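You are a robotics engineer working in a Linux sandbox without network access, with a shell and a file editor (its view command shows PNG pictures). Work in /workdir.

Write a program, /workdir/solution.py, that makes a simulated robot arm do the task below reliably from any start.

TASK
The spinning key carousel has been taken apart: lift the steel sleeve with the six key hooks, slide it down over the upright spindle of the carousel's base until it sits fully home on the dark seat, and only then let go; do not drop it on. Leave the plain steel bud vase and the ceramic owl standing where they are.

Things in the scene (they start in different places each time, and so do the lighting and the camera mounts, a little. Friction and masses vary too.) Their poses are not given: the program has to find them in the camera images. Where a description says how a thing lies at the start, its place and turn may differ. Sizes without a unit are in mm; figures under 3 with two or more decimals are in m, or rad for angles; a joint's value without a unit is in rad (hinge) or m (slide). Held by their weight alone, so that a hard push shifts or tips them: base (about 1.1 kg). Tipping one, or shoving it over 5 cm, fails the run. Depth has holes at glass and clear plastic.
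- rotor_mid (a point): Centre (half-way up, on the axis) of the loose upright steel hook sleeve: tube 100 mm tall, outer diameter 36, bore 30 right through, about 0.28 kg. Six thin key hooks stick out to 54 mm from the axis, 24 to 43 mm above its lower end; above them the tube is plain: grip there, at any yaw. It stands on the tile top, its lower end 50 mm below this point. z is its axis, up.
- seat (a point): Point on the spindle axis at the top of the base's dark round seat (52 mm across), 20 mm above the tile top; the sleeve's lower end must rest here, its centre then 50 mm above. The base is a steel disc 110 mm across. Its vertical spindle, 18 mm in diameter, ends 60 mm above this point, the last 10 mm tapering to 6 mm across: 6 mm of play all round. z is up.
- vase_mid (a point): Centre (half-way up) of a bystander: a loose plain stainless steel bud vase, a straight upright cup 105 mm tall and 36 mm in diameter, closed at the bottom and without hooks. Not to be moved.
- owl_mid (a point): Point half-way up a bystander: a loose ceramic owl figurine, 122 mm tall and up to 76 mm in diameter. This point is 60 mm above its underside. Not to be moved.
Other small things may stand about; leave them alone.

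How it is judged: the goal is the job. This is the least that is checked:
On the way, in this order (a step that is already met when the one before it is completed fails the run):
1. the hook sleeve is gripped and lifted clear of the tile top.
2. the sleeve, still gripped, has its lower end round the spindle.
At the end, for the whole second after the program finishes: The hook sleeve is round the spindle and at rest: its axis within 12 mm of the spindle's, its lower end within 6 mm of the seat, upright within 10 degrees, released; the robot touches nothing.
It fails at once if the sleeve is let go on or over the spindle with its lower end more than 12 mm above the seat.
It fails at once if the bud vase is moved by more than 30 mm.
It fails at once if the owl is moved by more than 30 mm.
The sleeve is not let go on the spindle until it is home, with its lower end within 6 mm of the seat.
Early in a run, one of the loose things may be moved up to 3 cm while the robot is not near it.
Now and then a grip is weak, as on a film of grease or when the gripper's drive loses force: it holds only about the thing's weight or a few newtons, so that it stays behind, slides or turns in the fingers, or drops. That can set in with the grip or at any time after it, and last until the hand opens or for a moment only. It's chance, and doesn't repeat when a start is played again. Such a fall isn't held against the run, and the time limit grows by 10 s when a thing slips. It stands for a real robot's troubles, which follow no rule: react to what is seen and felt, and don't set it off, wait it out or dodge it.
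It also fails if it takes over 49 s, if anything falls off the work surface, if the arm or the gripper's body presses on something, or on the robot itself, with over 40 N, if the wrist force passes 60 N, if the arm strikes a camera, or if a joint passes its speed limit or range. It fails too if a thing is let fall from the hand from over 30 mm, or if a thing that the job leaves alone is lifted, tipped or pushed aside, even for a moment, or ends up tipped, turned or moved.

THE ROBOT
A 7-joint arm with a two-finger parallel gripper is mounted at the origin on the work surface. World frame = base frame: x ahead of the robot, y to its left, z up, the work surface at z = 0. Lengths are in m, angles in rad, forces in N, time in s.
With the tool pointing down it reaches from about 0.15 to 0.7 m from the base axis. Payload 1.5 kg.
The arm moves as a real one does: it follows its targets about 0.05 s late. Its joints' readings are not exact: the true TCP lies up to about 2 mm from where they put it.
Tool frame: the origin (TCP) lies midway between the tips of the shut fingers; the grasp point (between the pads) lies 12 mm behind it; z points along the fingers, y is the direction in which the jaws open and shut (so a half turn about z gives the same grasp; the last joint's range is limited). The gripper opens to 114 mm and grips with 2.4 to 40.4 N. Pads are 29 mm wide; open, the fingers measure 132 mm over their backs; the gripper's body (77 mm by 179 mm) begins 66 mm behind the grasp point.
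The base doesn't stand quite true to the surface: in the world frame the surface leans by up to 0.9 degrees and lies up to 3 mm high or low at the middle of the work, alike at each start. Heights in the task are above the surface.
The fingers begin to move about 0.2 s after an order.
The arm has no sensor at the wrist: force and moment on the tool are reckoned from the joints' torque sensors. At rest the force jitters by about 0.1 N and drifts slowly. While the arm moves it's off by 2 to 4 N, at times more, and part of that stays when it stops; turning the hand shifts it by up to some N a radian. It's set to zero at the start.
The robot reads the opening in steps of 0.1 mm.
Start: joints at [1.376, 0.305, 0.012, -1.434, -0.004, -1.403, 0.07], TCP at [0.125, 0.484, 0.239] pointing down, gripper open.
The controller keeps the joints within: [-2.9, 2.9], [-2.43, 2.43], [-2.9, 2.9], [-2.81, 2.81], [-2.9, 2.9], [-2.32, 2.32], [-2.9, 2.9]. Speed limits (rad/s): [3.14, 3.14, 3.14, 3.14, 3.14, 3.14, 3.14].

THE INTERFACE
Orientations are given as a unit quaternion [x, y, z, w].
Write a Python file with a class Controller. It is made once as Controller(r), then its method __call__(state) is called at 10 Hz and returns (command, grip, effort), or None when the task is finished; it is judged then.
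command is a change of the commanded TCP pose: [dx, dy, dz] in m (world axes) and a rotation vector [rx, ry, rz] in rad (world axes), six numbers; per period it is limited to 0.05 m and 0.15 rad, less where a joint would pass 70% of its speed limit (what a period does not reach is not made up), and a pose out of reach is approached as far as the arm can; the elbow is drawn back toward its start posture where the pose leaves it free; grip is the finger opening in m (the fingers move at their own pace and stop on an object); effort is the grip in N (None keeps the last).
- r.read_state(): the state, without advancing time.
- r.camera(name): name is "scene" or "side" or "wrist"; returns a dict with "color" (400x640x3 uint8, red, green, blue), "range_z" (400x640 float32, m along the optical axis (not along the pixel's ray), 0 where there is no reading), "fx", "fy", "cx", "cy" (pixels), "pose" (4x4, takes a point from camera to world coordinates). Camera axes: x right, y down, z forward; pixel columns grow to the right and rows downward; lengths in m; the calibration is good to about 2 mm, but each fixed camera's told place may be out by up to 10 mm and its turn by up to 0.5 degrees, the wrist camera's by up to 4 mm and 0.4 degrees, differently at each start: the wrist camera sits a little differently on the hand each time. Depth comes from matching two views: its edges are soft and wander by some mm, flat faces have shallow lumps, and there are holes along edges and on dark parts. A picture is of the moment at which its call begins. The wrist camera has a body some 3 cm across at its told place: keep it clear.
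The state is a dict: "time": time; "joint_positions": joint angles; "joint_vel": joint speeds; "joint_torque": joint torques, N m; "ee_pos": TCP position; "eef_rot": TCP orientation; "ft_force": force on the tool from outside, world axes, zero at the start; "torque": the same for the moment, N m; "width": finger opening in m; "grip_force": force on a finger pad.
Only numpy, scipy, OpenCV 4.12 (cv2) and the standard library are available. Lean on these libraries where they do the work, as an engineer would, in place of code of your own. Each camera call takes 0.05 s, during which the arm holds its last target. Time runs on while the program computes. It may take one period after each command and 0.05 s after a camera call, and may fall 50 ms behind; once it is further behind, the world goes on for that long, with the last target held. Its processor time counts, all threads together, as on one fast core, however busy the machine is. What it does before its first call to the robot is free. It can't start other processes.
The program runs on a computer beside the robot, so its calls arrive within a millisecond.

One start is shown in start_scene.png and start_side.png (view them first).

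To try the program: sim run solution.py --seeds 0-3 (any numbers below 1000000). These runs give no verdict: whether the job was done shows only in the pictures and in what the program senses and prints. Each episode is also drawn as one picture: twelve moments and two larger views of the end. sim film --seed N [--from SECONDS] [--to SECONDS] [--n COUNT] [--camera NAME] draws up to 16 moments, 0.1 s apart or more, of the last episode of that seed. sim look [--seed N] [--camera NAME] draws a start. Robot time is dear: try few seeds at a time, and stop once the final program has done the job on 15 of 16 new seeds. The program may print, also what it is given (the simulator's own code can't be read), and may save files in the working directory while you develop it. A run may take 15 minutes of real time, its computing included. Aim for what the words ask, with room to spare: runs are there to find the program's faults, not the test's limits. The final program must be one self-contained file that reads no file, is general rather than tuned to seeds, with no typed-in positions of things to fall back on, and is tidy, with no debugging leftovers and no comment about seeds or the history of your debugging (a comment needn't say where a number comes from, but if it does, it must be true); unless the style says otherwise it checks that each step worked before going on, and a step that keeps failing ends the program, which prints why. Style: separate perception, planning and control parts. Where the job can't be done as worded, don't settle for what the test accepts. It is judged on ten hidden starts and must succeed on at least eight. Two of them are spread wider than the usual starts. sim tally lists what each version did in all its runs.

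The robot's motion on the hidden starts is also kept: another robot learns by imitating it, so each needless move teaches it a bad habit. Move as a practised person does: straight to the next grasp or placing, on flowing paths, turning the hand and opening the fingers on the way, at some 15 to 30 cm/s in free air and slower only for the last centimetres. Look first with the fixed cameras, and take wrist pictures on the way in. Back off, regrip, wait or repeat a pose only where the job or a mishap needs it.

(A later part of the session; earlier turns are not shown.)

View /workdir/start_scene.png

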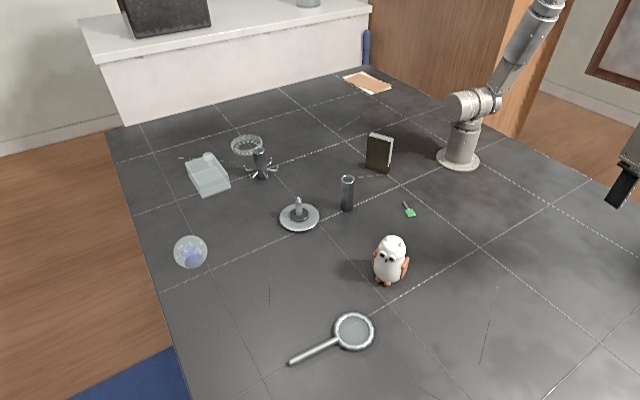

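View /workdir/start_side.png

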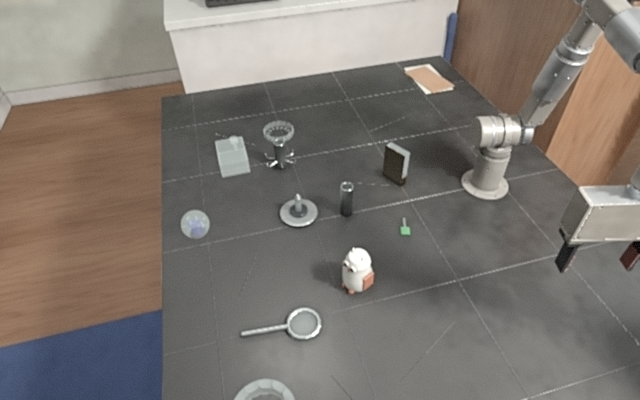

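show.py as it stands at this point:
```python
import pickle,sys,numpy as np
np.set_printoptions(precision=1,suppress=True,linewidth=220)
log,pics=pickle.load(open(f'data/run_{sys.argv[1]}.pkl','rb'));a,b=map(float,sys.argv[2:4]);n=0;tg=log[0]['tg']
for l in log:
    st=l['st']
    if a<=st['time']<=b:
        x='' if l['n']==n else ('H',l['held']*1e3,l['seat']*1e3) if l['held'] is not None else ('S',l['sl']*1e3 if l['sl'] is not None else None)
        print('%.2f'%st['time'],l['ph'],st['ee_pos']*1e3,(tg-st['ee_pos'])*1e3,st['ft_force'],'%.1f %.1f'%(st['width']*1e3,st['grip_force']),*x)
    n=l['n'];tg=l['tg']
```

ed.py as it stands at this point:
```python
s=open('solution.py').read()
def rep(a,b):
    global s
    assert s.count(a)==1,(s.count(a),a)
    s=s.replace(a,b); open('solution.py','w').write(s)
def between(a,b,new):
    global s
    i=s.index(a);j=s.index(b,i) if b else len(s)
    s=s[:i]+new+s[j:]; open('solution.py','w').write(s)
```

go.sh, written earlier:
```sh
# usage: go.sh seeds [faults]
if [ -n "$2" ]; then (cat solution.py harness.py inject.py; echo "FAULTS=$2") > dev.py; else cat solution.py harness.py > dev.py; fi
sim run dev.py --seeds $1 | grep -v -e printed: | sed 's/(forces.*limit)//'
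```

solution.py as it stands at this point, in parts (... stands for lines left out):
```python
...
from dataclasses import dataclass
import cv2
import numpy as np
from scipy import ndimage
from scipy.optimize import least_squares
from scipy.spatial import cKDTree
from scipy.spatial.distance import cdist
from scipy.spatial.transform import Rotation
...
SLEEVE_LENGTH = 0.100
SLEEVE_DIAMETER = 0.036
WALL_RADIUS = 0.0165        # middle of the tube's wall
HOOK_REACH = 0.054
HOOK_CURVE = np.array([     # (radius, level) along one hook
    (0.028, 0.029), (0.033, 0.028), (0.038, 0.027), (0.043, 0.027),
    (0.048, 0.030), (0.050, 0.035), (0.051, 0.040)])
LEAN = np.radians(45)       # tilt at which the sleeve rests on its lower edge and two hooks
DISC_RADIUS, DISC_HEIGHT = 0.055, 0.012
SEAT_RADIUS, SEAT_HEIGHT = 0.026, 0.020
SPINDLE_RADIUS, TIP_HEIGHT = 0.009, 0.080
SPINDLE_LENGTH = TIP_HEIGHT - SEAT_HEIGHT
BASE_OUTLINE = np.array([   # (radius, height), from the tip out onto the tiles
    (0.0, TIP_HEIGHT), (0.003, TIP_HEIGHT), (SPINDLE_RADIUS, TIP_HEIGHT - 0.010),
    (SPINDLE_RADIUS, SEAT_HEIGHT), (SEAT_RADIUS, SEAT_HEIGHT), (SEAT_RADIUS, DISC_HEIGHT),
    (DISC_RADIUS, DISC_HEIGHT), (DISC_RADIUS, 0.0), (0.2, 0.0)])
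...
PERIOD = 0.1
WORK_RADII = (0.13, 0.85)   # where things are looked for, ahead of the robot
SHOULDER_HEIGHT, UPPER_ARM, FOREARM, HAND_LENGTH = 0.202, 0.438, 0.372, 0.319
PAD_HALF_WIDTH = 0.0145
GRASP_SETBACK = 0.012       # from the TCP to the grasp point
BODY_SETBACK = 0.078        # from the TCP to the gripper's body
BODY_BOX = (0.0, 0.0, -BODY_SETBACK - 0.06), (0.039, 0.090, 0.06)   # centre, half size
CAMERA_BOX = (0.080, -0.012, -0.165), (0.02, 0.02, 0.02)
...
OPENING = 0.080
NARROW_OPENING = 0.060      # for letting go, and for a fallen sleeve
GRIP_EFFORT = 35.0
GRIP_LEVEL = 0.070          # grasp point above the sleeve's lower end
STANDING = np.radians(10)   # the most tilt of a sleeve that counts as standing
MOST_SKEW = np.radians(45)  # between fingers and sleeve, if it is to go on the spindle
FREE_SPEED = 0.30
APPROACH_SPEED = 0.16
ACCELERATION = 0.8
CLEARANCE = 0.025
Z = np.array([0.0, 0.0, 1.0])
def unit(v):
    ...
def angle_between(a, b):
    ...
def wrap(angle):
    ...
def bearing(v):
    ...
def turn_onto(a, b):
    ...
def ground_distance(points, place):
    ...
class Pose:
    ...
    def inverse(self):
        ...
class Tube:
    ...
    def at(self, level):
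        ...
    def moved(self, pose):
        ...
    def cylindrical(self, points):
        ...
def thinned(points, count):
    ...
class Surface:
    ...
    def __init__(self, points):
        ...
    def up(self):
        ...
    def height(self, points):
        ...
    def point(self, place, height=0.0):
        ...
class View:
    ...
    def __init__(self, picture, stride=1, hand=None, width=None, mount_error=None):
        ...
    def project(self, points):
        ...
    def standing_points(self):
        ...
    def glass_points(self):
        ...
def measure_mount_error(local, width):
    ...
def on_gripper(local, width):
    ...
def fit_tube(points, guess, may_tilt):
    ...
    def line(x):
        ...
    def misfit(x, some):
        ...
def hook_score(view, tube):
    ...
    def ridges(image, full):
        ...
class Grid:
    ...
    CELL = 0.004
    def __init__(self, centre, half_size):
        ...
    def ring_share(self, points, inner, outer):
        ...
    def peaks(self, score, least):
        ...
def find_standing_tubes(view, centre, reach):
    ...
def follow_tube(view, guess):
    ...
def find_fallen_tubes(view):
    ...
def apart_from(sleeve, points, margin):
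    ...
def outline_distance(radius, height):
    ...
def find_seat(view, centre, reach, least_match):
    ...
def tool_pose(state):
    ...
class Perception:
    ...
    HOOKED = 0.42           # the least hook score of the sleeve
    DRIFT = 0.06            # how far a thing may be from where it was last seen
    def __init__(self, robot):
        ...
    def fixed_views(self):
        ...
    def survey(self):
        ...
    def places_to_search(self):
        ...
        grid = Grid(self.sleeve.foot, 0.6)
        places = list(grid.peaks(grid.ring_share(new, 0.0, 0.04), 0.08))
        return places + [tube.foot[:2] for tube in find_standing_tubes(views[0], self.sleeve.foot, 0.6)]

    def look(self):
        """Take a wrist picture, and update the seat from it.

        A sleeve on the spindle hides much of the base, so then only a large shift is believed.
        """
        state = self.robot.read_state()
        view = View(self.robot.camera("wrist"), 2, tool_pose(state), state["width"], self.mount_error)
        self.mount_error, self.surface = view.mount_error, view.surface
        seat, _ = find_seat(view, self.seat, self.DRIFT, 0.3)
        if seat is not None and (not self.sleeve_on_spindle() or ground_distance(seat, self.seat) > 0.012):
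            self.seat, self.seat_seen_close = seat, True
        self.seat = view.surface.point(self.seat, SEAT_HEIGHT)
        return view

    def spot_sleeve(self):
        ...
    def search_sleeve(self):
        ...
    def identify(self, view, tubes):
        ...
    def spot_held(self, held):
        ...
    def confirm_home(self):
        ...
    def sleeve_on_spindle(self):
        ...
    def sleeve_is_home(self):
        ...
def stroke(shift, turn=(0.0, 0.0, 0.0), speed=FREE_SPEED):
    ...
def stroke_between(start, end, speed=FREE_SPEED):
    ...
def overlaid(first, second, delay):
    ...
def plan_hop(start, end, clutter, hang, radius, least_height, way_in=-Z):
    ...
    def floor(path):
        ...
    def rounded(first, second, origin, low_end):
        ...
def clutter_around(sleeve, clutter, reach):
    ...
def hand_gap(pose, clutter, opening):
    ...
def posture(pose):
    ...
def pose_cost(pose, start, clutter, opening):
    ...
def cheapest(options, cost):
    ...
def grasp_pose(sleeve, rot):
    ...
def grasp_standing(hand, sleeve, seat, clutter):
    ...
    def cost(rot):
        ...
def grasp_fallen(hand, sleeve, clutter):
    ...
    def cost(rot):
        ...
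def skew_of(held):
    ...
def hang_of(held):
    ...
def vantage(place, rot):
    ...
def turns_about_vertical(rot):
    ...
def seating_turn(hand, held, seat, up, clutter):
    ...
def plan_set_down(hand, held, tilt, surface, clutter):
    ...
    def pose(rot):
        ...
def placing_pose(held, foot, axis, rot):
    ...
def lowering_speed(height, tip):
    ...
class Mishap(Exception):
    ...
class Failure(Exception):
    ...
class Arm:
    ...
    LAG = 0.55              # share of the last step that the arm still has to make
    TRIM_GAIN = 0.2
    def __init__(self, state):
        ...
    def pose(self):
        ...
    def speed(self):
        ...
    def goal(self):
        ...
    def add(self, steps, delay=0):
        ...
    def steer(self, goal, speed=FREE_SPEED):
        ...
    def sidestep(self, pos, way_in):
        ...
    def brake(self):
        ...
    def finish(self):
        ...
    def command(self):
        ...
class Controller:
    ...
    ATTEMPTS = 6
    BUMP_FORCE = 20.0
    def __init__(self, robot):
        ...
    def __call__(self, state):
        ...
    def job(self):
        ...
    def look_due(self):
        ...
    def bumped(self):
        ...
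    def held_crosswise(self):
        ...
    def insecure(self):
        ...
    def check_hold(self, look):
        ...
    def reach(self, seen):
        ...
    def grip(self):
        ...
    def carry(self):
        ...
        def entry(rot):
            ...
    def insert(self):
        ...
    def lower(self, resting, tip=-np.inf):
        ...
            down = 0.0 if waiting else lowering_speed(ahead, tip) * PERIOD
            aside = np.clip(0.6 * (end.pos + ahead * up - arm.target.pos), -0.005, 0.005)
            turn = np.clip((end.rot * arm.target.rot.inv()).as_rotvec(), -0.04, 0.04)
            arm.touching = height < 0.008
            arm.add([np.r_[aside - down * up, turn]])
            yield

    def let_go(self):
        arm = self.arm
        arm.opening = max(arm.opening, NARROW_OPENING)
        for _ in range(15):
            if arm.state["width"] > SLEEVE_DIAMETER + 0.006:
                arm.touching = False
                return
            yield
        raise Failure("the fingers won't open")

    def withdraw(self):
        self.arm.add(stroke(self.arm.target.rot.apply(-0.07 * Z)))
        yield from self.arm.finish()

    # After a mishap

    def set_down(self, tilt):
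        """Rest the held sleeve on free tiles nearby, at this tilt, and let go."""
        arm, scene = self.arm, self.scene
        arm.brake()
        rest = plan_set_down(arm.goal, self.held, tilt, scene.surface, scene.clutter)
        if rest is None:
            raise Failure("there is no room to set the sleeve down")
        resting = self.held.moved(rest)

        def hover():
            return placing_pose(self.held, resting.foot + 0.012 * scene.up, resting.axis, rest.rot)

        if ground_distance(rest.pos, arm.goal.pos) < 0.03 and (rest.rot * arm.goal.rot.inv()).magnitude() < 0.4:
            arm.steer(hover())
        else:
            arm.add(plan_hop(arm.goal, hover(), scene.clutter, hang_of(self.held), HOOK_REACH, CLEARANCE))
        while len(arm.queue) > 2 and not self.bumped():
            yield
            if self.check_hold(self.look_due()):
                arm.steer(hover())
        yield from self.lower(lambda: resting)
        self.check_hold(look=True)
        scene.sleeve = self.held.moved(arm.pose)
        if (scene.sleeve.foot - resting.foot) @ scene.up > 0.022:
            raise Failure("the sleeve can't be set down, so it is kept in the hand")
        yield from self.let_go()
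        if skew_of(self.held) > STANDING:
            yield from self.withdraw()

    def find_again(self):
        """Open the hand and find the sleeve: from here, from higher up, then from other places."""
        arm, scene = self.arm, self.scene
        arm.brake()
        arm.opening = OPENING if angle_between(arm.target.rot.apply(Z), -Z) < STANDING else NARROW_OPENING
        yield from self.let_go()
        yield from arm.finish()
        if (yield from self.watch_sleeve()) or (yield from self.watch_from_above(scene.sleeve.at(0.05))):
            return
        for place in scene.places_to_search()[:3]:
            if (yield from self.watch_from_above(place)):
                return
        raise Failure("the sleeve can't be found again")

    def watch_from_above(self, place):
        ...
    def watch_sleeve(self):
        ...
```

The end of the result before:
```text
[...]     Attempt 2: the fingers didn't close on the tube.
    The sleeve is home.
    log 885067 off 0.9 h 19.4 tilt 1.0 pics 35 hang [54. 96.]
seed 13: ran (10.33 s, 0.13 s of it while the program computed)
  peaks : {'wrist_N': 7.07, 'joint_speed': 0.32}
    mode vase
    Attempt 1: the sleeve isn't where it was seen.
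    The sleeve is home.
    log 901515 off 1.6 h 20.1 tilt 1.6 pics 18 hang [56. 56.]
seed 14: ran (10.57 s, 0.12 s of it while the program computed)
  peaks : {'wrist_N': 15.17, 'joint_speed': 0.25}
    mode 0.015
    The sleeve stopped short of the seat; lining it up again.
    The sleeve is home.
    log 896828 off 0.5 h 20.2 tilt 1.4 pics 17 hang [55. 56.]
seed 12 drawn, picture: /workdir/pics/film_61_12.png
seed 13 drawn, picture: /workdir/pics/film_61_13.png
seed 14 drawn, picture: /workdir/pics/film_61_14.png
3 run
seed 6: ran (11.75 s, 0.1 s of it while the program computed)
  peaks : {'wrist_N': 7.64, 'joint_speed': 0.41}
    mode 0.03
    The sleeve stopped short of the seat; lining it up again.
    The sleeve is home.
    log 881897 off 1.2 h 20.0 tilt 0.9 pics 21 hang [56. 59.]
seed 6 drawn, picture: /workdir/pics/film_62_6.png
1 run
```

```bash
cd /workdir; python3 show.py 885067 2.9 9.5 | cut -c1-170
```

View /workdir/pics/film_61_12.png

```text
2.92 reach [527.3 -39.5 129.3] [ 5.  -5.6 -9.5] [-2.7 -0.7  1.2] 80.0 0.0 S [534.1 -49.6   4.2  11.7  12.6 999.9]
3.08 reach [537.1 -46.  115.2] [ -2.1  -2.3 -10.1] [-0.9  0.6  2.6] 80.0 0.0
3.17 reach [539.  -47.5 100.7] [-4.  -1.  -9.8] [-1.   0.4  0.1] 80.0 0.0 S [534.3 -49.5   4.3  11.7  12.4 999.9]
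3.33 grip [540.3 -47.3  86.1] [-5.2 -1.3 -9.4] [-1.6  0.7  1.1] 80.0 0.0
3.42 grip [537.6 -47.4  72.4] [-2.5 -1.4 -6.4] [-0.9 -0.3  0.5] 80.0 0.0
3.52 grip [536.1 -47.4  64.2] [-0.9 -1.5 -1.8] [-2.6  1.6  0.6] 80.0 0.0
3.62 grip [536.4 -47.9  62.4] [-1.3 -1.   0. ] [-1.   1.1  0.9] 73.0 0.0
3.73 grip [535.9 -48.1  61.2] [-0.8 -0.7  1.2] [-0.1  0.6 -0.6] 62.2 0.0
3.83 grip [535.3 -48.2  60.2] [-0.2 -0.6  2.2] [-2.1  0.3 -1.7] 51.0 0.0
3.92 grip [535.2 -48.4  60.7] [-0.1 -0.5  1.7] [-3.   0.9 -1.1] 40.5 0.0
4.03 carry [535.5 -48.5  61.8] [-0.3 -0.4  0.6] [-3.1  0.6 -0.9] 37.8 35.0
4.12 carry [535.7 -48.4  63.7] [-0.5 -0.4  2. ] [-2.3  0.3 -0.5] 37.5 35.0
4.22 carry [534.5 -48.6  69.5] [ 0.6 -0.3  6.2] [-2.3  0.5 -0.8] 37.5 35.0
4.33 carry/set_down [534.3 -48.6  83.3] [ 0.9 -0.2  9. ] [-1.1 -0.2 -0.9] 37.5 35.0 H [    0.7     0.     78.6    -5.4    -0.6 -1000. ] [585.5  61.9  22.3]
4.47 carry/set_down [534.8 -48.6  96. ] [ 0.5 -0.2  2.5] [-1.2  1.3 -2.6] 37.5 35.0 H [   1.2   -1.2   91.6  -10.8   13.8 -999.8] [585.4  61.9  22.3]
4.62 carry/set_down/lower [535.3 -48.4 100.4] [ 0.4 -0.3 -0.4] [-2.9  0.8 -1.1] 37.5 35.0 H [   0.9   -0.7   96.1  -11.3    8.5 -999.9] [585.4  61.8  22.3]
4.78 carry/set_down/lower [535.9 -48.4 101.5] [ 0.1 -0.5 -3.5] [-1.5  2.  -0.3] 37.5 35.0
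4.88 carry/set_down/lower [537.9 -48.5 101.2] [-1.8 -0.4 -5.2] [-3.3 -0.2  0.2] 37.5 35.0
4.97 carry/set_down/let_go [538.6 -48.8 100.3] [-2.5 -0.2 -6.3] [-2.3  1.1  7.1] 37.5 35.0 H [   0.5   -4.3   95.9  -10.    12.4 -999.9] [585.1  62.   22.3]
5.12 carry/set_down/let_go [538.6 -48.8 100. ] [-2.5 -0.1 -6. ] [-3.5  0.7 11.6] 37.5 5.4
5.22 carry/set_down/let_go [538.6 -48.8  99.9] [-2.5 -0.1 -5.9] [-4.   1.5 14.2] 37.5 6.6
5.33 find_again/watch_sleeve [540.7 -49.5  99.9] [-4.6  0.5 -5.9] [-1.9  1.  13.2] 44.5 6.3 H [   0.5   -4.3   95.9  -10.    12.4 -999.9] [585.2  62.1  22.3]
5.47 find_again/watch_sleeve [539.4 -50.   99.2] [-3.3  1.  -5.2] [-3.2  0.8 16. ] 58.3 7.3 H [   0.5   -4.3   95.9  -10.    12.4 -999.9] [585.6  61.9  22.3]
5.62 find_again/watch_sleeve [538.6 -49.9  98.7] [-2.4  0.9 -4.7] [-2.7  1.3 17.1] 62.4 8.0 H [   0.5   -4.3   95.9  -10.    12.4 -999.9] [585.6  61.8  22.3]
5.86 find_again/watch_sleeve [535.1 -48.5  96.2] [ 1.  -0.5 -2.2] [-3.9  0.5 13.5] 79.6 6.6 H [   0.5   -4.3   95.9  -10.    12.4 -999.9] [585.4  61.8  22.3]
6.08 reach [534.3 -45.6  95.4] [ 1.8 -3.4 -1.4] [-4.   2.4 15.9] 80.1 7.4 H [   0.5   -4.3   95.9  -10.    12.4 -999.9] [585.3  61.9  22.3]
6.38 reach [534.9 -49.6  92.8] [4.3 0.1 5.2] [ 0.  -0.5 -0.7] 80.0 0.0
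6.47 reach [537.4 -50.3  98.8] [ 4.9  0.3 10.6] [-2.6  1.1  0.3] 80.0 0.0
6.58 reach [542.  -50.4 111.8] [ 0.3  0.4 15.9] [ 0.2  1.1 -0.9] 73.0 0.0
6.67 reach [542.  -50.4 130.8] [ 0.   0.6 15.2] [-2.5  0.1  1.4] 62.9 0.0
6.78 reach [542.6 -50.2 146.6] [-1.5  0.6 10.4] [-1.7 -0.2  0.8] 60.4 0.0
6.88 reach [541.4 -49.2 154.8] [-1.8  0.3  5.9] [-3.5  0.2 -0.7] 60.1 0.0
6.97 reach [540.6 -49.2 158.4] [-3.1  1.   2.3] [-0.4  0.7 -0. ] 60.0 0.0
7.08 reach [537.4 -48.4 158.8] [-2.1  1.   1.9] [-2.5  0.2 -0.5] 60.0 0.0
7.17 reach [534.4 -47.5 159.2] [-1.4  0.9  1.5] [-2.5  1.6 -1.3] 60.0 0.0
7.28 reach [532.  -46.6 159.6] [-1.2  0.8  1.1] [-1.7  0.  -0.3] 60.0 0.0
7.38 reach [529.7 -45.6 159.9] [-1.1  0.7  0.8] [-1.3  0.7  0.7] 60.0 0.0
7.47 reach [527.4 -44.7 160.1] [-1.1  0.6  0.6] [-1.2 -0.   0.4] 60.0 0.0
7.58 reach [525.2 -43.9 160.3] [-1.1  0.6  0.4] [-1.   1.6 -0.2] 60.0 0.0
7.67 reach [522.9 -43.  160.5] [-1.1  0.5  0.2] [-1.2  0.9 -1. ] 60.0 0.0
7.78 reach [520.7 -41.8 160.6] [-1.1  0.1  0.1] [-0.3  1.8 -0.1] 60.0 0.0
7.88 reach [518.4 -40.9 160.6] [-1.1  0.   0.1] [-0.7 -0.2 -1.1] 60.0 0.0
7.97 reach [516.2 -40.1 160.7] [-1.1  0.1 -0. ] [-0.7  0.8  0.9] 60.0 0.0
8.07 reach [513.9 -39.3 160.8] [-1.1  0.1 -0.1] [-1.4  0.7 -0.9] 60.0 0.0
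8.18 reach [511.7 -38.5 160.8] [-1.1  0.1 -0.1] [-0.2  1.2 -1.2] 60.0 0.0
8.28 reach [509.4 -37.7 160.8] [-1.1  0.2 -0.2] [-0.3  0.1 -0.3] 60.0 0.0
8.38 reach [507.3 -36.9 160.9] [-1.   0.1 -0.2] [0.4 0.5 0.6] 60.0 0.0
8.47 reach [505.5 -35.9 160.8] [-0.7 -0.3 -0.1] [-0.2  2.4 -1.4] 60.0 0.0
8.57 reach [504.3 -35.4 160.8] [-0.5 -0.6 -0.1] [-1.6  1.6 -0.2] 60.0 0.0
8.68 reach [503.7 -35.4 160.9] [-0.2 -0.4 -0.2] [-1.4  1.  -0. ] 60.0 0.0
8.78 reach [504.2 -36.  159.9] [ 0.2 -0.2 -2.6] [-1.1  1.2  0.1] 60.0 0.0
8.88 reach [506.4 -37.1 155.2] [ 0.5 -0.1 -8.2] [-1.4  1.1  1.2] 60.0 0.0
8.97 reach [508.8 -38.6 142.8] [ 1.6  0.1 -9.4] [-0.4  1.8  1.1] 60.0 0.0
9.07 reach [511.7 -40.  128.6] [ 2.   0.2 -8.9] [0.2 0.5 1.9] 60.0 0.0
9.18 reach [515.2 -41.2 114.8] [ 2.   0.1 -8.7] [-1.2  0.4  0.8] 60.0 0.0
9.28 reach [518.6 -42.4 101.1] [ 1.9  0.  -8.6] [-2.1  2.3  1.5] 60.0 0.0 H [   0.5   -4.3   95.9  -10.    12.4 -999.9] [584.6  62.   22.4]
9.43 reach [523.6 -42.6  87.8] [ 0.4 -1.1 -9. ] [-0.4  0.6 -0.4] 60.0 0.0
```

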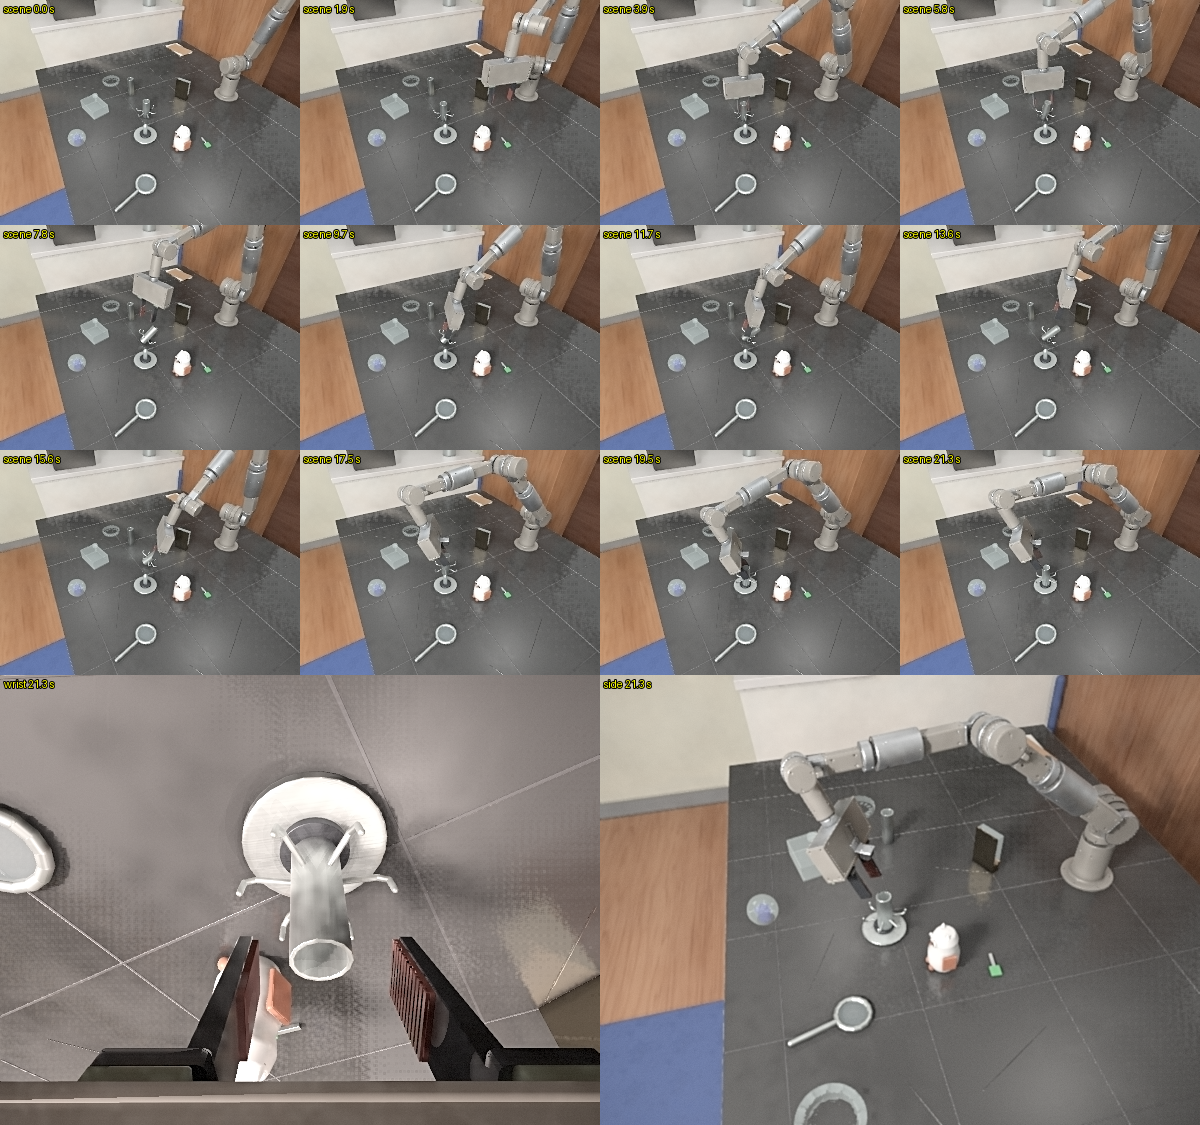

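```bash
cd /workdir; python3 - <<'E'
from ed import *
rep('''        A sleeve on the spindle hides much of the base, so then only a large shift is believed.''','''        From low down much of the base is hidden, so there only a large shift is believed.''')
rep('''        if seat is not None and (not self.sleeve_on_spindle() or ground_distance(seat, self.seat) > 0.012):''','''        overlooked = view.surface.height(view.hand.pos) > TIP_HEIGHT + 0.055 and not self.sleeve_on_spindle()
        if seat is not None and (overlooked or ground_distance(seat, self.seat) > 0.012):''')
rep('''    def let_go(self):
        arm = self.arm
''','''    def let_go(self):
        """Open the fingers, easing off first if the hand is pressing down."""
        arm = self.arm
        if arm.touching:
            arm.add(stroke(np.clip(arm.pose.pos[2] - arm.target.pos[2] - 0.0015, 0.0, 0.006) * Z))
''')
between('    def set_down','    def find_again','''    def set_down(self, tilt):
        """Rest the held sleeve on the tiles at this tilt, unless it has stayed there, and let go."""
        self.arm.brake()
        if tilt or not self.check_hold(look=True) or self.scene.surface.height(self.scene.sleeve.foot) > 0.003:
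            yield from self.bring_down(tilt)
        yield from self.let_go()
        if skew_of(self.held) > STANDING:
            yield from self.withdraw()

    def bring_down(self, tilt):
        """Bring the held sleeve down on free tiles nearby."""
        arm, scene = self.arm, self.scene
        rest = plan_set_down(arm.goal, self.held, tilt, scene.surface, scene.clutter)
        if rest is None:
            raise Failure("there is no room to set the sleeve down")
        resting = self.held.moved(rest)

        def hover():
            return placing_pose(self.held, resting.foot + 0.012 * scene.up, resting.axis, rest.rot)

        if ground_distance(rest.pos, arm.goal.pos) < 0.03 and (rest.rot * arm.goal.rot.inv()).magnitude() < 0.4:
            arm.steer(hover())
        else:
            arm.add(plan_hop(arm.goal, hover(), scene.clutter, hang_of(self.held), HOOK_REACH, CLEARANCE))
        while len(arm.queue) > 2 and not self.bumped():
            yield
            if self.check_hold(self.look_due()):
                arm.steer(hover())
        yield from self.lower(lambda: resting)
        self.check_hold(look=True)
        scene.sleeve = self.held.moved(arm.pose)
        if (scene.sleeve.foot - resting.foot) @ scene.up > 0.022:
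            raise Failure("the sleeve can't be set down, so it is kept in the hand")

''')
E
awk 'length>120' solution.py
cat solution.py harness.py inject2.py > dev.py; sim run dev.py --seeds 12 | grep -v printed: | sed 's/(forces.*limit)//'
bash go.sh 1 "{883616:('carry',9,.038,2)}";bash go.sh 4 "{1:('carry',11,'weak',999)}"; bash go.sh 15-16 "{1:('carry',2,.038,2)}"
```

```text
seed 12: ran (11.32 s, 0.12 s of it while the program computed)
  peaks : {'wrist_N': 6.49, 'joint_speed': 0.3}
    mode grease
    Attempt 1: the hold wasn't sure, so the sleeve was set down for a new grip.
    The sleeve is home.
    log 885067 off 1.9 h 19.9 tilt 1.9 pics 20 hang [56. 87.]
seed 12 drawn, picture: /workdir/pics/film_63_12.png
1 run
seed 1: ran (8.36 s, 0.26 s of it while the program computed)
  peaks : {'wrist_N': 6.48, 'joint_speed': 0.25}
    fault ('carry', 9, 0.038, 2)
    fault at 5.34
    Attempt 1: the sleeve slipped out of the fingers.
    Giving up: the sleeve lies where or so that the hand can't take it.
    log 883616 off 65.1 h 65.4 tilt 111.4 pics 12 hang [54. 72.]
seed 1 drawn, picture: /workdir/pics/film_64_1.png
1 run
seed 4: ran (9.93 s, 0.13 s of it while the program computed)
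  peaks : {'wrist_N': 7.4, 'joint_speed': 0.3}
    fault ('carry', 11, 'weak', 999)
    fault at 5.38
    The sleeve is home.
    log 894955 off 1.2 h 19.7 tilt 1.8 pics 20 hang [55. 57.]
seed 4 drawn, picture: /workdir/pics/film_65_4.png
1 run
seed 15: ran (14.97 s, 0.27 s of it while the program computed)
  peaks : {'wrist_N': 5.27, 'joint_speed': 0.36}
    fault ('carry', 2, 0.038, 2)
    fault at 3.66
    Attempt 1: the sleeve slipped out of the fingers.
    The sleeve is home.
    log 879778 off 4.6 h 20.0 tilt 2.6 pics 24 hang [ 57. 104.]
seed 16: ran (15.87 s, 0.28 s of it while the program computed)
  peaks : {'wrist_N': 8.77, 'joint_speed': 0.53}
    fault ('carry', 2, 0.038, 2)
    fault at 4.35
    Attempt 1: the sleeve slipped out of the fingers.
    The sleeve is home.
    log 904631 off 2.3 h 20.1 tilt 2.5 pics 24 hang [ 50. 103.]
seed 15 drawn, picture: /workdir/pics/film_67_15.png
seed 16 drawn, picture: /workdir/pics/film_67_16.png
2 run
```

```bash
cd /workdir; python3 - <<'E'
import ast,re
src=open('solution.py').read();t=ast.parse(src)
names=[n.name for n in ast.walk(t) if isinstance(n,(ast.FunctionDef,ast.ClassDef))]+re.findall(r'\b[A-Z_]{4,}\b',src)
print('used once:',[n for n in set(names) if len(re.findall(r'\b'+n+r'\b',src))<2]); print(re.findall(r'(?i).*seed.*',src))
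E
sim run solution.py --seeds 1000-1015 | grep -v -e printed: | sed 's/(forces.*limit)//'
```

```text
used once: ['__call__', 'MORPH_GRADIENT', 'INTER_LINEAR', 'BORDER_CONSTANT', 'MORPH_TOPHAT', 'Controller']
[]
seed 1000: ran (9.07 s, 0.12 s of it while the program computed)
  peaks : {'wrist_N': 6.42, 'joint_speed': 0.3}
    The sleeve is home.
seed 1001: ran (11.38 s, 0.13 s of it while the program computed)
  peaks : {'wrist_N': 7.12, 'joint_speed': 0.43}
    The sleeve is home.
seed 1002: ran (9.61 s, 0.11 s of it while the program computed)
  peaks : {'wrist_N': 10.29, 'joint_speed': 0.84}
    The sleeve is home.
seed 1003: ran (9.51 s, 0.11 s of it while the program computed)
  peaks : {'wrist_N': 6.76, 'joint_speed': 0.39}
    The sleeve is home.
seed 1004: ran (9.51 s, 0.11 s of it while the program computed)
  peaks : {'wrist_N': 10.11, 'joint_speed': 0.35}
    The sleeve is home.
seed 1005: ran (9.94 s, 0.14 s of it while the program computed)
  peaks : {'wrist_N': 6.52, 'joint_speed': 0.31}
    The sleeve is home.
seed 1006: ran (9.32 s, 0.12 s of it while the program computed)
  peaks : {'wrist_N': 9.76, 'joint_speed': 0.4}
    The sleeve is home.
seed 1007: ran (9.58 s, 0.13 s of it while the program computed)
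  peaks : {'wrist_N': 9.15, 'joint_speed': 0.36}
    The sleeve is home.
seed 1008: ran (11.42 s, 0.12 s of it while the program computed)
  peaks : {'wrist_N': 7.75, 'joint_speed': 0.36}
    The sleeve is home.
seed 1009: ran (10.76 s, 0.11 s of it while the program computed)
  peaks : {'wrist_N': 7.38, 'joint_speed': 0.31}
    The sleeve is home.
seed 1010: ran (9.36 s, 0.11 s of it while the program computed)
  peaks : {'wrist_N': 6.44, 'joint_speed': 0.72}
    The sleeve is home.
seed 1011: ran (10.68 s, 0.13 s of it while the program computed)
  peaks : {'wrist_N': 7.38, 'joint_speed': 0.43}
    The sleeve is home.
seed 1012: ran (9.54 s, 0.09 s of it while the program computed)
  peaks : {'wrist_N': 8.34, 'joint_speed': 0.32}
    The sleeve is home.
seed 1013: ran (9.5 s, 0.1 s of it while the program computed)
  peaks : {'wrist_N': 8.8, 'joint_speed': 0.42}
    The sleeve is home.
seed 1014: ran (11.32 s, 0.12 s of it while the program computed)
  peaks : {'wrist_N': 7.54, 'joint_speed': 0.34}
    The sleeve is home.
seed 1015: ran (10.18 s, 0.13 s of it while the program computed)
  peaks : {'wrist_N': 9.99, 'joint_speed': 0.42}
    The sleeve is home.
seed 1000 drawn, picture: /workdir/pics/film_83_1000.png
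seed 1001 drawn, picture: /workdir/pics/film_83_1001.png
seed 1002 drawn, picture: /workdir/pics/film_83_1002.png
seed 1003 drawn, picture: /workdir/pics/film_83_1003.png
seed 1004 drawn, picture: /workdir/pics/film_83_1004.png
seed 1005 drawn, picture: /workdir/pics/film_83_1005.png
seed 1006 drawn, picture: /workdir/pics/film_83_1006.png
seed 1007 drawn, picture: /workdir/pics/film_83_1007.png
seed 1008 drawn, picture: /workdir/pics/film_83_1008.png
seed 1009 drawn, picture: /workdir/pics/film_83_1009.png
seed 1010 drawn, picture: /workdir/pics/film_83_1010.png
seed 1011 drawn, picture: /workdir/pics/film_83_1011.png
seed 1012 drawn, picture: /workdir/pics/film_83_1012.png
seed 1013 drawn, picture: /workdir/pics/film_83_1013.png
seed 1014 drawn, picture: /workdir/pics/film_83_1014.png
seed 1015 drawn, picture: /workdir/pics/film_83_1015.png
16 run
```

```bash
cd /workdir; mkdir -p data/old; mv data/run_* data/old; bash go.sh 1002; bash go.sh 1010; cat > t12.py <<'E'
import pickle,glob,numpy as np
np.set_printoptions(precision=2,suppress=True,linewidth=220)
for f in sorted(glob.glob('data/run_*')):
    log,_=pickle.load(open(f,'rb'));V=np.array([l['st']['joint_vel'] for l in log]);print(f,abs(V).max(0));k=abs(V).max(1).argmax()
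    for l in log[max(k-9,0):k+7]: print('%.2f'%l['st']['time'],l['ph'],l['st']['ee_pos'],l['st']['joint_positions'],l['st']['joint_vel'],(l['o'][0]*1e3).round())
E
python3 t12.py
```

```text
seed 1002: ran (9.49 s, 0.09 s of it while the program computed)
  peaks : {'wrist_N': 10.98, 'joint_speed': 0.46}
    The sleeve is home.
    log 887905 off 1.4 h 19.6 tilt 1.2 pics 14 hang [57. 57.]
seed 1002 drawn, picture: /workdir/pics/film_84_1002.png
1 run
seed 1010: ran (9.36 s, 0.11 s of it while the program computed)
  peaks : {'wrist_N': 8.2, 'joint_speed': 0.28}
    The sleeve is home.
    log 883333 off 1.7 h 20.3 tilt 1.4 pics 13 hang [55. 56.]
seed 1010 drawn, picture: /workdir/pics/film_85_1010.png
1 run
data/run_883333.pkl [0.68 0.49 0.29 0.45 0.24 0.65 0.77]
1.91 reach [0.38 0.15 0.19] [ 0.73  0.19 -0.3  -1.74  0.06 -1.23 -0.91] [-0.63  0.23 -0.11  0.16  0.09  0.07 -0.76] [ 18. -22.  -3.  -0.  -0.   0.]
2.01 reach [0.4  0.13 0.19] [ 0.67  0.21 -0.31 -1.72  0.07 -1.23 -0.99] [-0.65  0.27 -0.07  0.21  0.1   0.06 -0.74] [ 18. -22.  -3.  -0.  -0.   0.]
2.11 reach [0.41 0.11 0.18] [ 0.6   0.24 -0.32 -1.7   0.08 -1.22 -1.06] [-0.66  0.29 -0.03  0.25  0.1   0.03 -0.71] [ 18. -22.  -3.  -0.  -0.   0.]
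2.21 reach [0.43 0.09 0.18] [ 0.53  0.27 -0.32 -1.67  0.09 -1.22 -1.13] [-0.67  0.32  0.    0.3   0.1   0.02 -0.67] [ 18. -22.  -3.  -0.  -0.   0.]
2.31 reach [0.45 0.06 0.18] [ 0.47  0.31 -0.32 -1.64  0.1  -1.22 -1.19] [-0.67  0.34  0.02  0.34  0.09  0.   -0.63] [ 18. -22.  -3.  -0.  -0.   0.]
2.41 reach [0.47 0.04 0.17] [ 0.4   0.34 -0.31 -1.6   0.11 -1.22 -1.25] [-0.68  0.35  0.07  0.39  0.08 -0.03 -0.58] [ 18. -22.  -7.  -0.  -0.   0.]
2.51 reach [0.49 0.02 0.17] [ 0.33  0.38 -0.31 -1.56  0.11 -1.22 -1.31] [-0.65  0.4   0.11  0.37  0.09  0.04 -0.55] [ 17. -23. -14.  -0.   0.   0.]
2.66 reach [ 0.5  -0.    0.16] [ 0.27  0.42 -0.29 -1.53  0.13 -1.21 -1.35] [-0.58  0.49  0.29  0.3   0.22  0.52 -0.73] [ 14. -23. -17.  -0.   0.   0.]
2.76 reach [ 0.52 -0.03  0.14] [ 0.21  0.47 -0.28 -1.5   0.13 -1.19 -1.41] [-0.67  0.45  0.14  0.19  0.07  0.15 -0.42] [  9. -17. -16.  -0.   0.   0.]
2.91 reach [ 0.53 -0.05  0.13] [ 0.16  0.51 -0.26 -1.49  0.13 -1.17 -1.44] [-0.29  0.37  0.21  0.1   0.06  0.65 -0.77] [  3.  -6. -15.  -0.   0.   1.]
3.01 reach [ 0.54 -0.05  0.11] [ 0.13  0.53 -0.25 -1.49  0.13 -1.14 -1.46] [-0.28  0.19  0.12 -0.07  0.08  0.23 -0.18] [  1.  -0. -15.  -0.   0.   0.]
3.16 reach [ 0.54 -0.06  0.1 ] [ 0.11  0.55 -0.24 -1.5   0.13 -1.1  -1.47] [-0.03  0.17  0.14 -0.19 -0.08  0.32  0.12] [ -0.  -0. -15.  -0.   1.   1.]
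3.26 grip [ 0.54 -0.06  0.08] [ 0.11  0.57 -0.23 -1.52  0.13 -1.07 -1.46] [-0.05  0.15  0.12 -0.2   0.01  0.34 -0.01] [ -0.  -0. -11.  -0.   0.   0.]
3.36 grip [ 0.54 -0.06  0.07] [ 0.1   0.58 -0.21 -1.54  0.13 -1.04 -1.46] [-0.07  0.12  0.09 -0.15 -0.04  0.28  0.  ] [-0. -0. -4. -0.  0.  0.]
3.46 grip [ 0.54 -0.06  0.06] [ 0.09  0.59 -0.21 -1.55  0.13 -1.02 -1.46] [-0.09  0.03  0.07 -0.06 -0.07  0.09  0.  ] [-0. -0. -0. -0.  1.  1.]
3.56 grip [ 0.54 -0.06  0.06] [ 0.09  0.59 -0.2  -1.55  0.12 -1.01 -1.46] [-0.04 -0.    0.08 -0.01 -0.06 -0.02  0.03] [-0. -0. -0. -0.  0.  1.]
data/run_887905.pkl [0.77 0.4  0.3  0.54 0.16 0.82 1.11]
3.24 carry [0.37 0.2  0.07] [ 0.77  0.36 -0.23 -1.89  0.09 -0.93  0.23] [-0.02 -0.21  0.02  0.13 -0.09 -0.45  0.07] [ 0.  0. 20.  1. -1. -0.]
3.34 carry [0.37 0.2  0.09] [ 0.77  0.33 -0.23 -1.87  0.08 -0.97  0.23] [-0.   -0.31  0.02  0.27 -0.11 -0.48  0.1 ] [-0. -0. 25.  0. -1. -0.]
3.49 carry [0.37 0.2  0.11] [ 0.77  0.3  -0.22 -1.84  0.07 -1.03  0.25] [ 0.02 -0.35  0.01  0.3  -0.11 -0.82  0.21] [ 1. -4. 24.  0. -0.  0.]
3.59 carry [0.37 0.2  0.13] [ 0.77  0.26 -0.22 -1.81  0.06 -1.09  0.25] [-0.07 -0.32  0.03  0.37 -0.03 -0.55 -0.05] [  2. -11.  20.   0.  -0.   0.]
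3.69 carry [0.37 0.2  0.16] [ 0.76  0.23 -0.22 -1.78  0.05 -1.14  0.25] [-0.21 -0.27 -0.01  0.25 -0.14 -0.57 -0.22] [  4. -19.  12.  -0.   0.   0.]
3.79 carry [0.37 0.18 0.17] [ 0.73  0.21 -0.23 -1.76  0.04 -1.19  0.21] [-0.33 -0.19 -0.08  0.08 -0.07 -0.27 -0.4 ] [  6. -27.   4.  -0.  -0.  -0.]
3.89 carry [0.38 0.16 0.18] [ 0.69  0.2  -0.24 -1.76  0.04 -1.2   0.16] [-0.48 -0.11 -0.17  0.01 -0.04 -0.09 -0.61] [  6. -29.  -0.  -0.   0.  -0.]
3.99 carry [0.39 0.13 0.18] [ 0.64  0.19 -0.26 -1.76  0.04 -1.2   0.09] [-0.54 -0.04 -0.18 -0.05 -0.    0.05 -0.73] [  6. -29.  -0.  -0.   0.  -0.]
4.09 carry [0.39 0.1  0.18] [ 0.58  0.18 -0.27 -1.76  0.04 -1.21  0.02] [-0.58  0.   -0.17 -0.02  0.04 -0.04 -0.77] [  6. -28.  -0.  -0.   0.  -0.]
4.24 carry [0.4  0.07 0.18] [ 0.52  0.19 -0.29 -1.76  0.05 -1.21 -0.06] [-0.17  0.04 -0.1   0.02 -0.07 -0.01 -1.11] [  6. -29.  -0.  -0.  -0.   0.]
4.34 carry [0.4  0.05 0.18] [ 0.47  0.19 -0.3  -1.76  0.05 -1.2  -0.14] [-0.7   0.07 -0.19  0.05  0.01  0.08 -0.35] [  6. -29.  -0.  -0.   0.  -0.]
4.44 carry [0.41 0.01 0.18] [ 0.4   0.2  -0.32 -1.75  0.05 -1.2  -0.21] [-0.65  0.12 -0.13  0.13  0.15 -0.03 -1.01] [  6. -28.  -0.   0.   0.  -0.]
4.54 carry [ 0.41 -0.01  0.18] [ 0.34  0.21 -0.33 -1.74  0.06 -1.21 -0.28] [-0.63  0.17 -0.08  0.19  0.07 -0.05 -0.87] [  6. -29.  -0.  -0.   0.   0.]
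4.64 carry [ 0.42 -0.04  0.18] [ 0.27  0.23 -0.34 -1.71  0.07 -1.21 -0.36] [-0.68  0.21 -0.05  0.24  0.09 -0.01 -0.77] [  6. -29.  -0.  -0.  -0.  -0.]
4.74 carry [ 0.43 -0.07  0.18] [ 0.2   0.26 -0.34 -1.69  0.08 -1.22 -0.44] [-0.7   0.24 -0.03  0.29  0.09 -0.03 -0.72] [  6. -29.  -0.  -0.   0.  -0.]
4.84 carry [ 0.43 -0.1   0.18] [ 0.13  0.28 -0.34 -1.66  0.09 -1.22 -0.51] [-0.71  0.27  0.    0.33  0.09 -0.06 -0.68] [  9. -30.  -0.  -0.   0.  -0.]
```

```bash
cd /workdir; cat > probe2.py <<'E'

import time as _t
class Controller(Controller):
    def job(s):
        a=s.arm; c=s.scene.robot.camera('scene'); t=_t.process_time()
        while _t.process_time()-t<.15+(c['pose'][0,3]*1e3%1)*.05: pass
        for d in ((.25,-.3,0),(-.25,.3,0)):
            a.add(stroke(np.array(d)*V/.3,speed=V)); k=0
            while len(a.queue):
                k+=1
                if PIC and k%PIC==0: s.scene.robot.camera('wrist')
                yield
E
for cfg in "V=.3;PIC=0" "V=.3;PIC=4" "V=.15;PIC=4"; do echo $cfg; (cat solution.py probe2.py; echo "$cfg") > dev.py; sim run dev.py --seeds 0-4 | grep -o "joint_speed': [0-9.]*" | tr '\n' ' '; echo; done
```

```text
V=.3;PIC=0
joint_speed': 0.26 joint_speed': 0.26 joint_speed': 0.26 joint_speed': 0.26 joint_speed': 0.26 
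V=.3;PIC=4
joint_speed': 0.57 joint_speed': 0.57 joint_speed': 0.57 joint_speed': 0.57 joint_speed': 0.57 
V=.15;PIC=4
joint_speed': 0.27 joint_speed': 0.25 joint_speed': 0.28 joint_speed': 0.25 joint_speed': 0.26
```

```bash
cd /workdir; sed -i "s/if PIC and k%PIC==0: s.scene.robot.camera('wrist')/if k==9:\n                    s.scene.robot.camera('wrist'); t=_t.process_time()\n                    while _t.process_time()-t<PIC+(c['pose'][0,3]*1e3%1)*SP: pass/" probe2.py
for cfg in "V=.3;PIC=0.0;SP=.12" "V=.3;PIC=.12;SP=.15"; do echo $cfg; (cat solution.py probe2.py; echo "$cfg") > dev.py; sim run dev.py --seeds 0-4 | grep -o -e "joint_speed': [0-9.]*" -e "ran ([0-9.]* s, [0-9.]*"| tr '\n' ' '; echo; done
python3 - <<'E'
import pickle,glob,numpy as np
np.set_printoptions(precision=2,suppress=True,linewidth=220)
for f in sorted(glob.glob('data/old/run_*')):
    log,_=pickle.load(open(f,'rb'));V=np.array([l['st']['joint_vel'] for l in log]);k=abs(V).max(1).argmax();print(f,abs(V).max(0),log[k]['ph'],log[k-1]['n']-log[k-2]['n'])
E
```

```text
V=.3;PIC=0.0;SP=.12
ran (4.97 s, 0.12 joint_speed': 0.53 ran (4.98 s, 0.13 joint_speed': 0.53 ran (4.97 s, 0.12 joint_speed': 0.53 ran (5.03 s, 0.18 joint_speed': 0.53 ran (5.13 s, 0.28 joint_speed': 0.43 
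V=.3;PIC=.12;SP=.15
ran (5.21 s, 0.36 joint_speed': 0.33 ran (5.32 s, 0.47 joint_speed': 0.35 ran (5.18 s, 0.33 joint_speed': 0.33 ran (5.36 s, 0.51 joint_speed': 0.3 ran (5.38 s, 0.53 joint_speed': 0.35 
data/old/run_872275.pkl [0.58 0.38 0.4  1.06 0.76 0.9  1.02] reach 0
data/old/run_873241.pkl [0.69 0.49 0.31 0.59 0.28 0.72 0.78] reach 0
data/old/run_879340.pkl [0.67 0.41 0.33 0.46 0.18 0.68 1.01] reach 1
data/old/run_879778.pkl [0.7  0.61 0.26 1.03 0.17 1.1  1.04] carry 1
data/old/run_881897.pkl [0.5  0.49 0.25 0.66 0.48 0.6  0.7 ] reach 1
data/old/run_882344.pkl [0.67 1.06 0.27 1.7  0.63 1.36 1.02] reach 0
data/old/run_883616.pkl [0.67 0.54 0.24 0.7  0.42 0.55 0.77] reach 0
data/old/run_884266.pkl [0.62 0.95 0.74 1.26 1.53 1.42 1.52] reach 1
data/old/run_885067.pkl [0.7  0.53 0.33 0.47 0.28 0.65 0.87] reach 1
data/old/run_887488.pkl [0.61 1.02 0.35 1.65 0.33 1.27 0.99] reach 0
data/old/run_894955.pkl [0.64 0.61 0.23 0.94 0.19 0.61 0.79] carry 0
data/old/run_896828.pkl [0.59 0.46 0.21 0.5  0.27 0.62 0.68] reach 0
data/old/run_897259.pkl [1.25 0.78 0.93 1.29 0.81 1.36 2.41] carry 1
data/old/run_897794.pkl [0.61 0.43 0.29 0.52 1.14 0.75 0.82] carry 1
data/old/run_901515.pkl [0.56 0.39 0.23 0.46 0.28 0.71 0.88] carry 0
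data/old/run_904631.pkl [0.7  0.98 0.26 1.44 0.75 1.29 1.31] carry 0
data/old/run_914700.pkl [0.5  0.47 0.28 0.59 0.64 0.71 0.71] reach 1
```

```bash
cd /workdir; for s in 1002 1010; do sim run solution.py --seeds $s | grep -e peaks -e ran| sed 's/(forces.*limit)//'; done
```

View /workdir/pics/film_83_1002.png

```text
seed 1002: ran (9.49 s, 0.09 s of it while the program computed)
  peaks : {'wrist_N': 11.14, 'joint_speed': 0.46}
seed 1010: ran (9.25 s, 0.1 s of it while the program computed)
  peaks : {'wrist_N': 6.44, 'joint_speed': 0.27}
```

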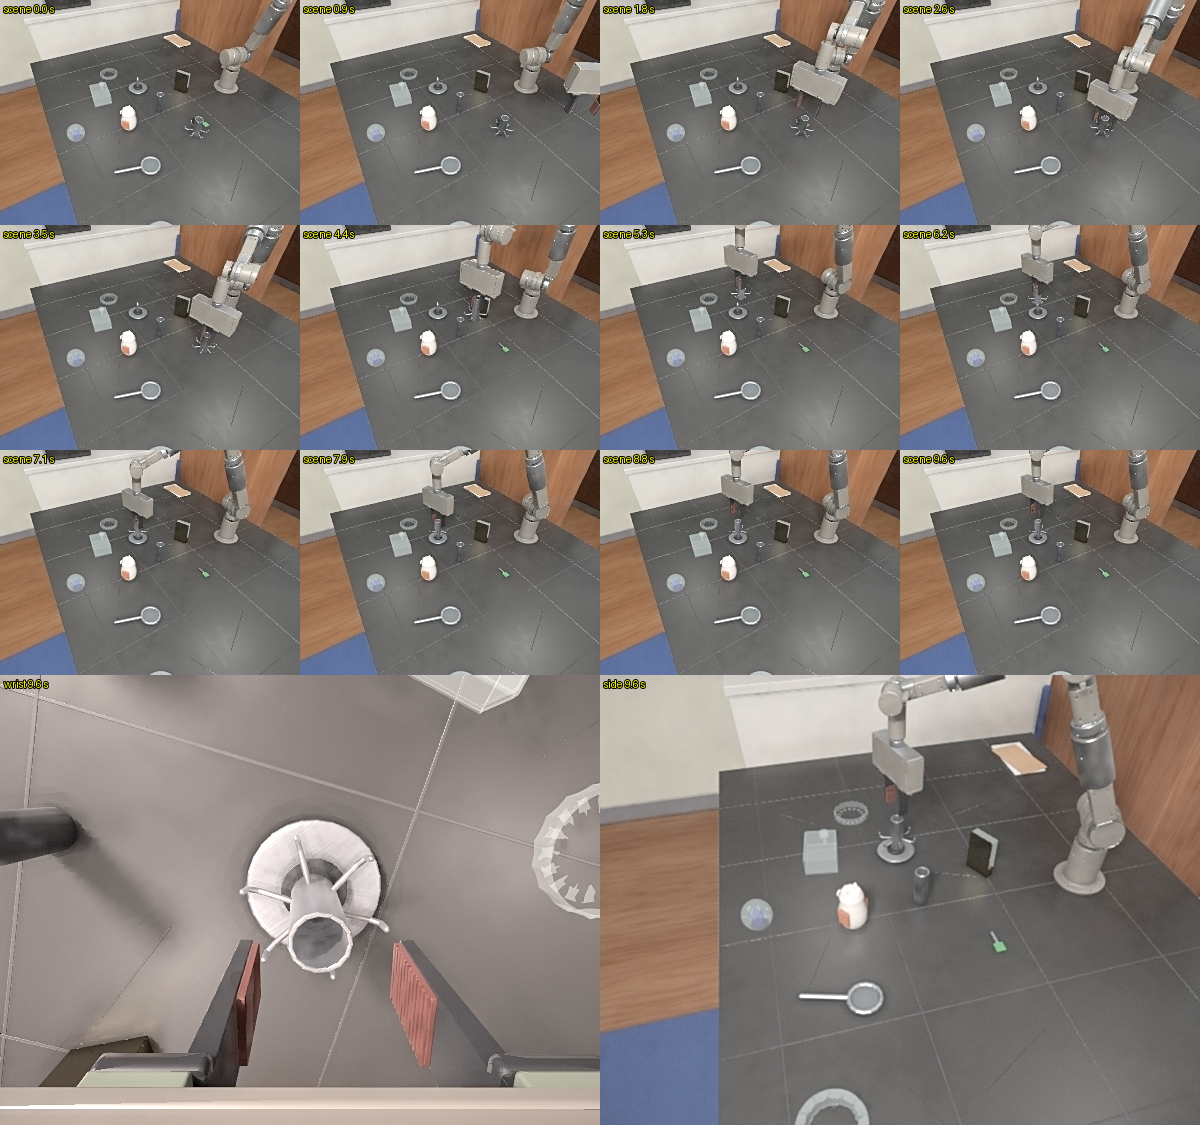

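```bash
cd /workdir; cat > probe3.py <<'E'

import time as _t
class Controller(Controller):
    def spy(s,T):
        r=s.scene.robot;t0=r.read_state()['time'];m=np.zeros(7);ts=set();tm=0;c=_t.process_time()
        while _t.process_time()-c<2:
            t=_t.process_time()
            while _t.process_time()-t<.002: pass
            st=r.read_state();ts.add(st['time']);v=np.abs(st['joint_vel'])
            if v.max()>m.max(): tm=st['time']-t0
            m=np.maximum(m,v)
            if st['time']-t0>T: break
        return 'j%d %.2f @%.2f n%d'%(m.argmax()+1,m.max(),tm,len(ts))
    def job(s):
        a=s.arm;s.scene.survey()
        yield from s.reach(False);yield from s.grip();yield from s.carry();yield from s.insert()
        for k in range(9):
            a.opening=.06
            yield
            x=s.spy(.35);a.touching=False
            a.add(stroke(np.zeros(3),(0,0,.07)))
            yield from a.finish()
            a.opening=0.
            yield
            y=s.spy(.5);print('open',x,'close',y)
            a.add(stroke(.008*Z))
            yield from a.finish()
            s.check_hold(True)
            yield from s.insert()
E
cat solution.py probe3.py > dev.py; for s in 1002 1010; do sim run dev.py --seeds $s | sed 's/(forces.*limit)//'; done
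```

```text
seed 1002: ran (27.72 s, 6.62 s of it while the program computed)
  peaks : {'wrist_N': 14.51, 'joint_speed': 0.46}
  printed:
    open j6 0.19 @0.15 n9 close j7 0.08 @0.35 n12
    open j6 0.22 @0.15 n9 close j6 0.02 @0.35 n12
    open j6 0.19 @0.15 n9 close j7 0.06 @0.35 n12
    open j6 0.20 @0.15 n9 close j7 0.10 @0.35 n12
    open j6 0.12 @0.15 n8 close j6 0.06 @0.35 n12
    open j6 0.18 @0.15 n9 close j6 0.13 @0.35 n12
    open j6 0.13 @0.15 n8 close j6 0.08 @0.35 n12
    The sleeve stopped short of the seat; lining it up again.
    The sleeve stopped short of the seat; lining it up again.
    The sleeve stopped short of the seat; lining it up again.
    Giving up: the sleeve won't go down onto the seat, so it is kept in the hand.
seed 1002 drawn, picture: /workdir/pics/film_113_1002.png
1 run
seed 1010: ran (28.65 s, 8.45 s of it while the program computed)
  peaks : {'wrist_N': 32.2, 'joint_speed': 0.27}
  printed:
    open j6 0.08 @0.15 n8 close j2 0.01 @0.15 n12
    open j7 0.19 @0.15 n9 close j6 0.12 @0.35 n12
    open j6 0.11 @0.15 n9 close j2 0.01 @0.25 n12
    open j6 0.11 @0.15 n8 close j6 0.09 @0.35 n12
    open j6 0.12 @0.15 n9 close j6 0.14 @0.25 n12
    open j7 0.24 @0.15 n9 close j7 0.27 @0.35 n12
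    open j7 0.13 @0.15 n9 close j7 0.22 @0.25 n12
    open j7 0.22 @0.20 n8 close j7 0.24 @0.25 n12
    open j6 0.14 @0.20 n8 close j7 0.29 @0.25 n12
seed 1010 drawn, picture: /workdir/pics/film_114_1010.png
1 run
```

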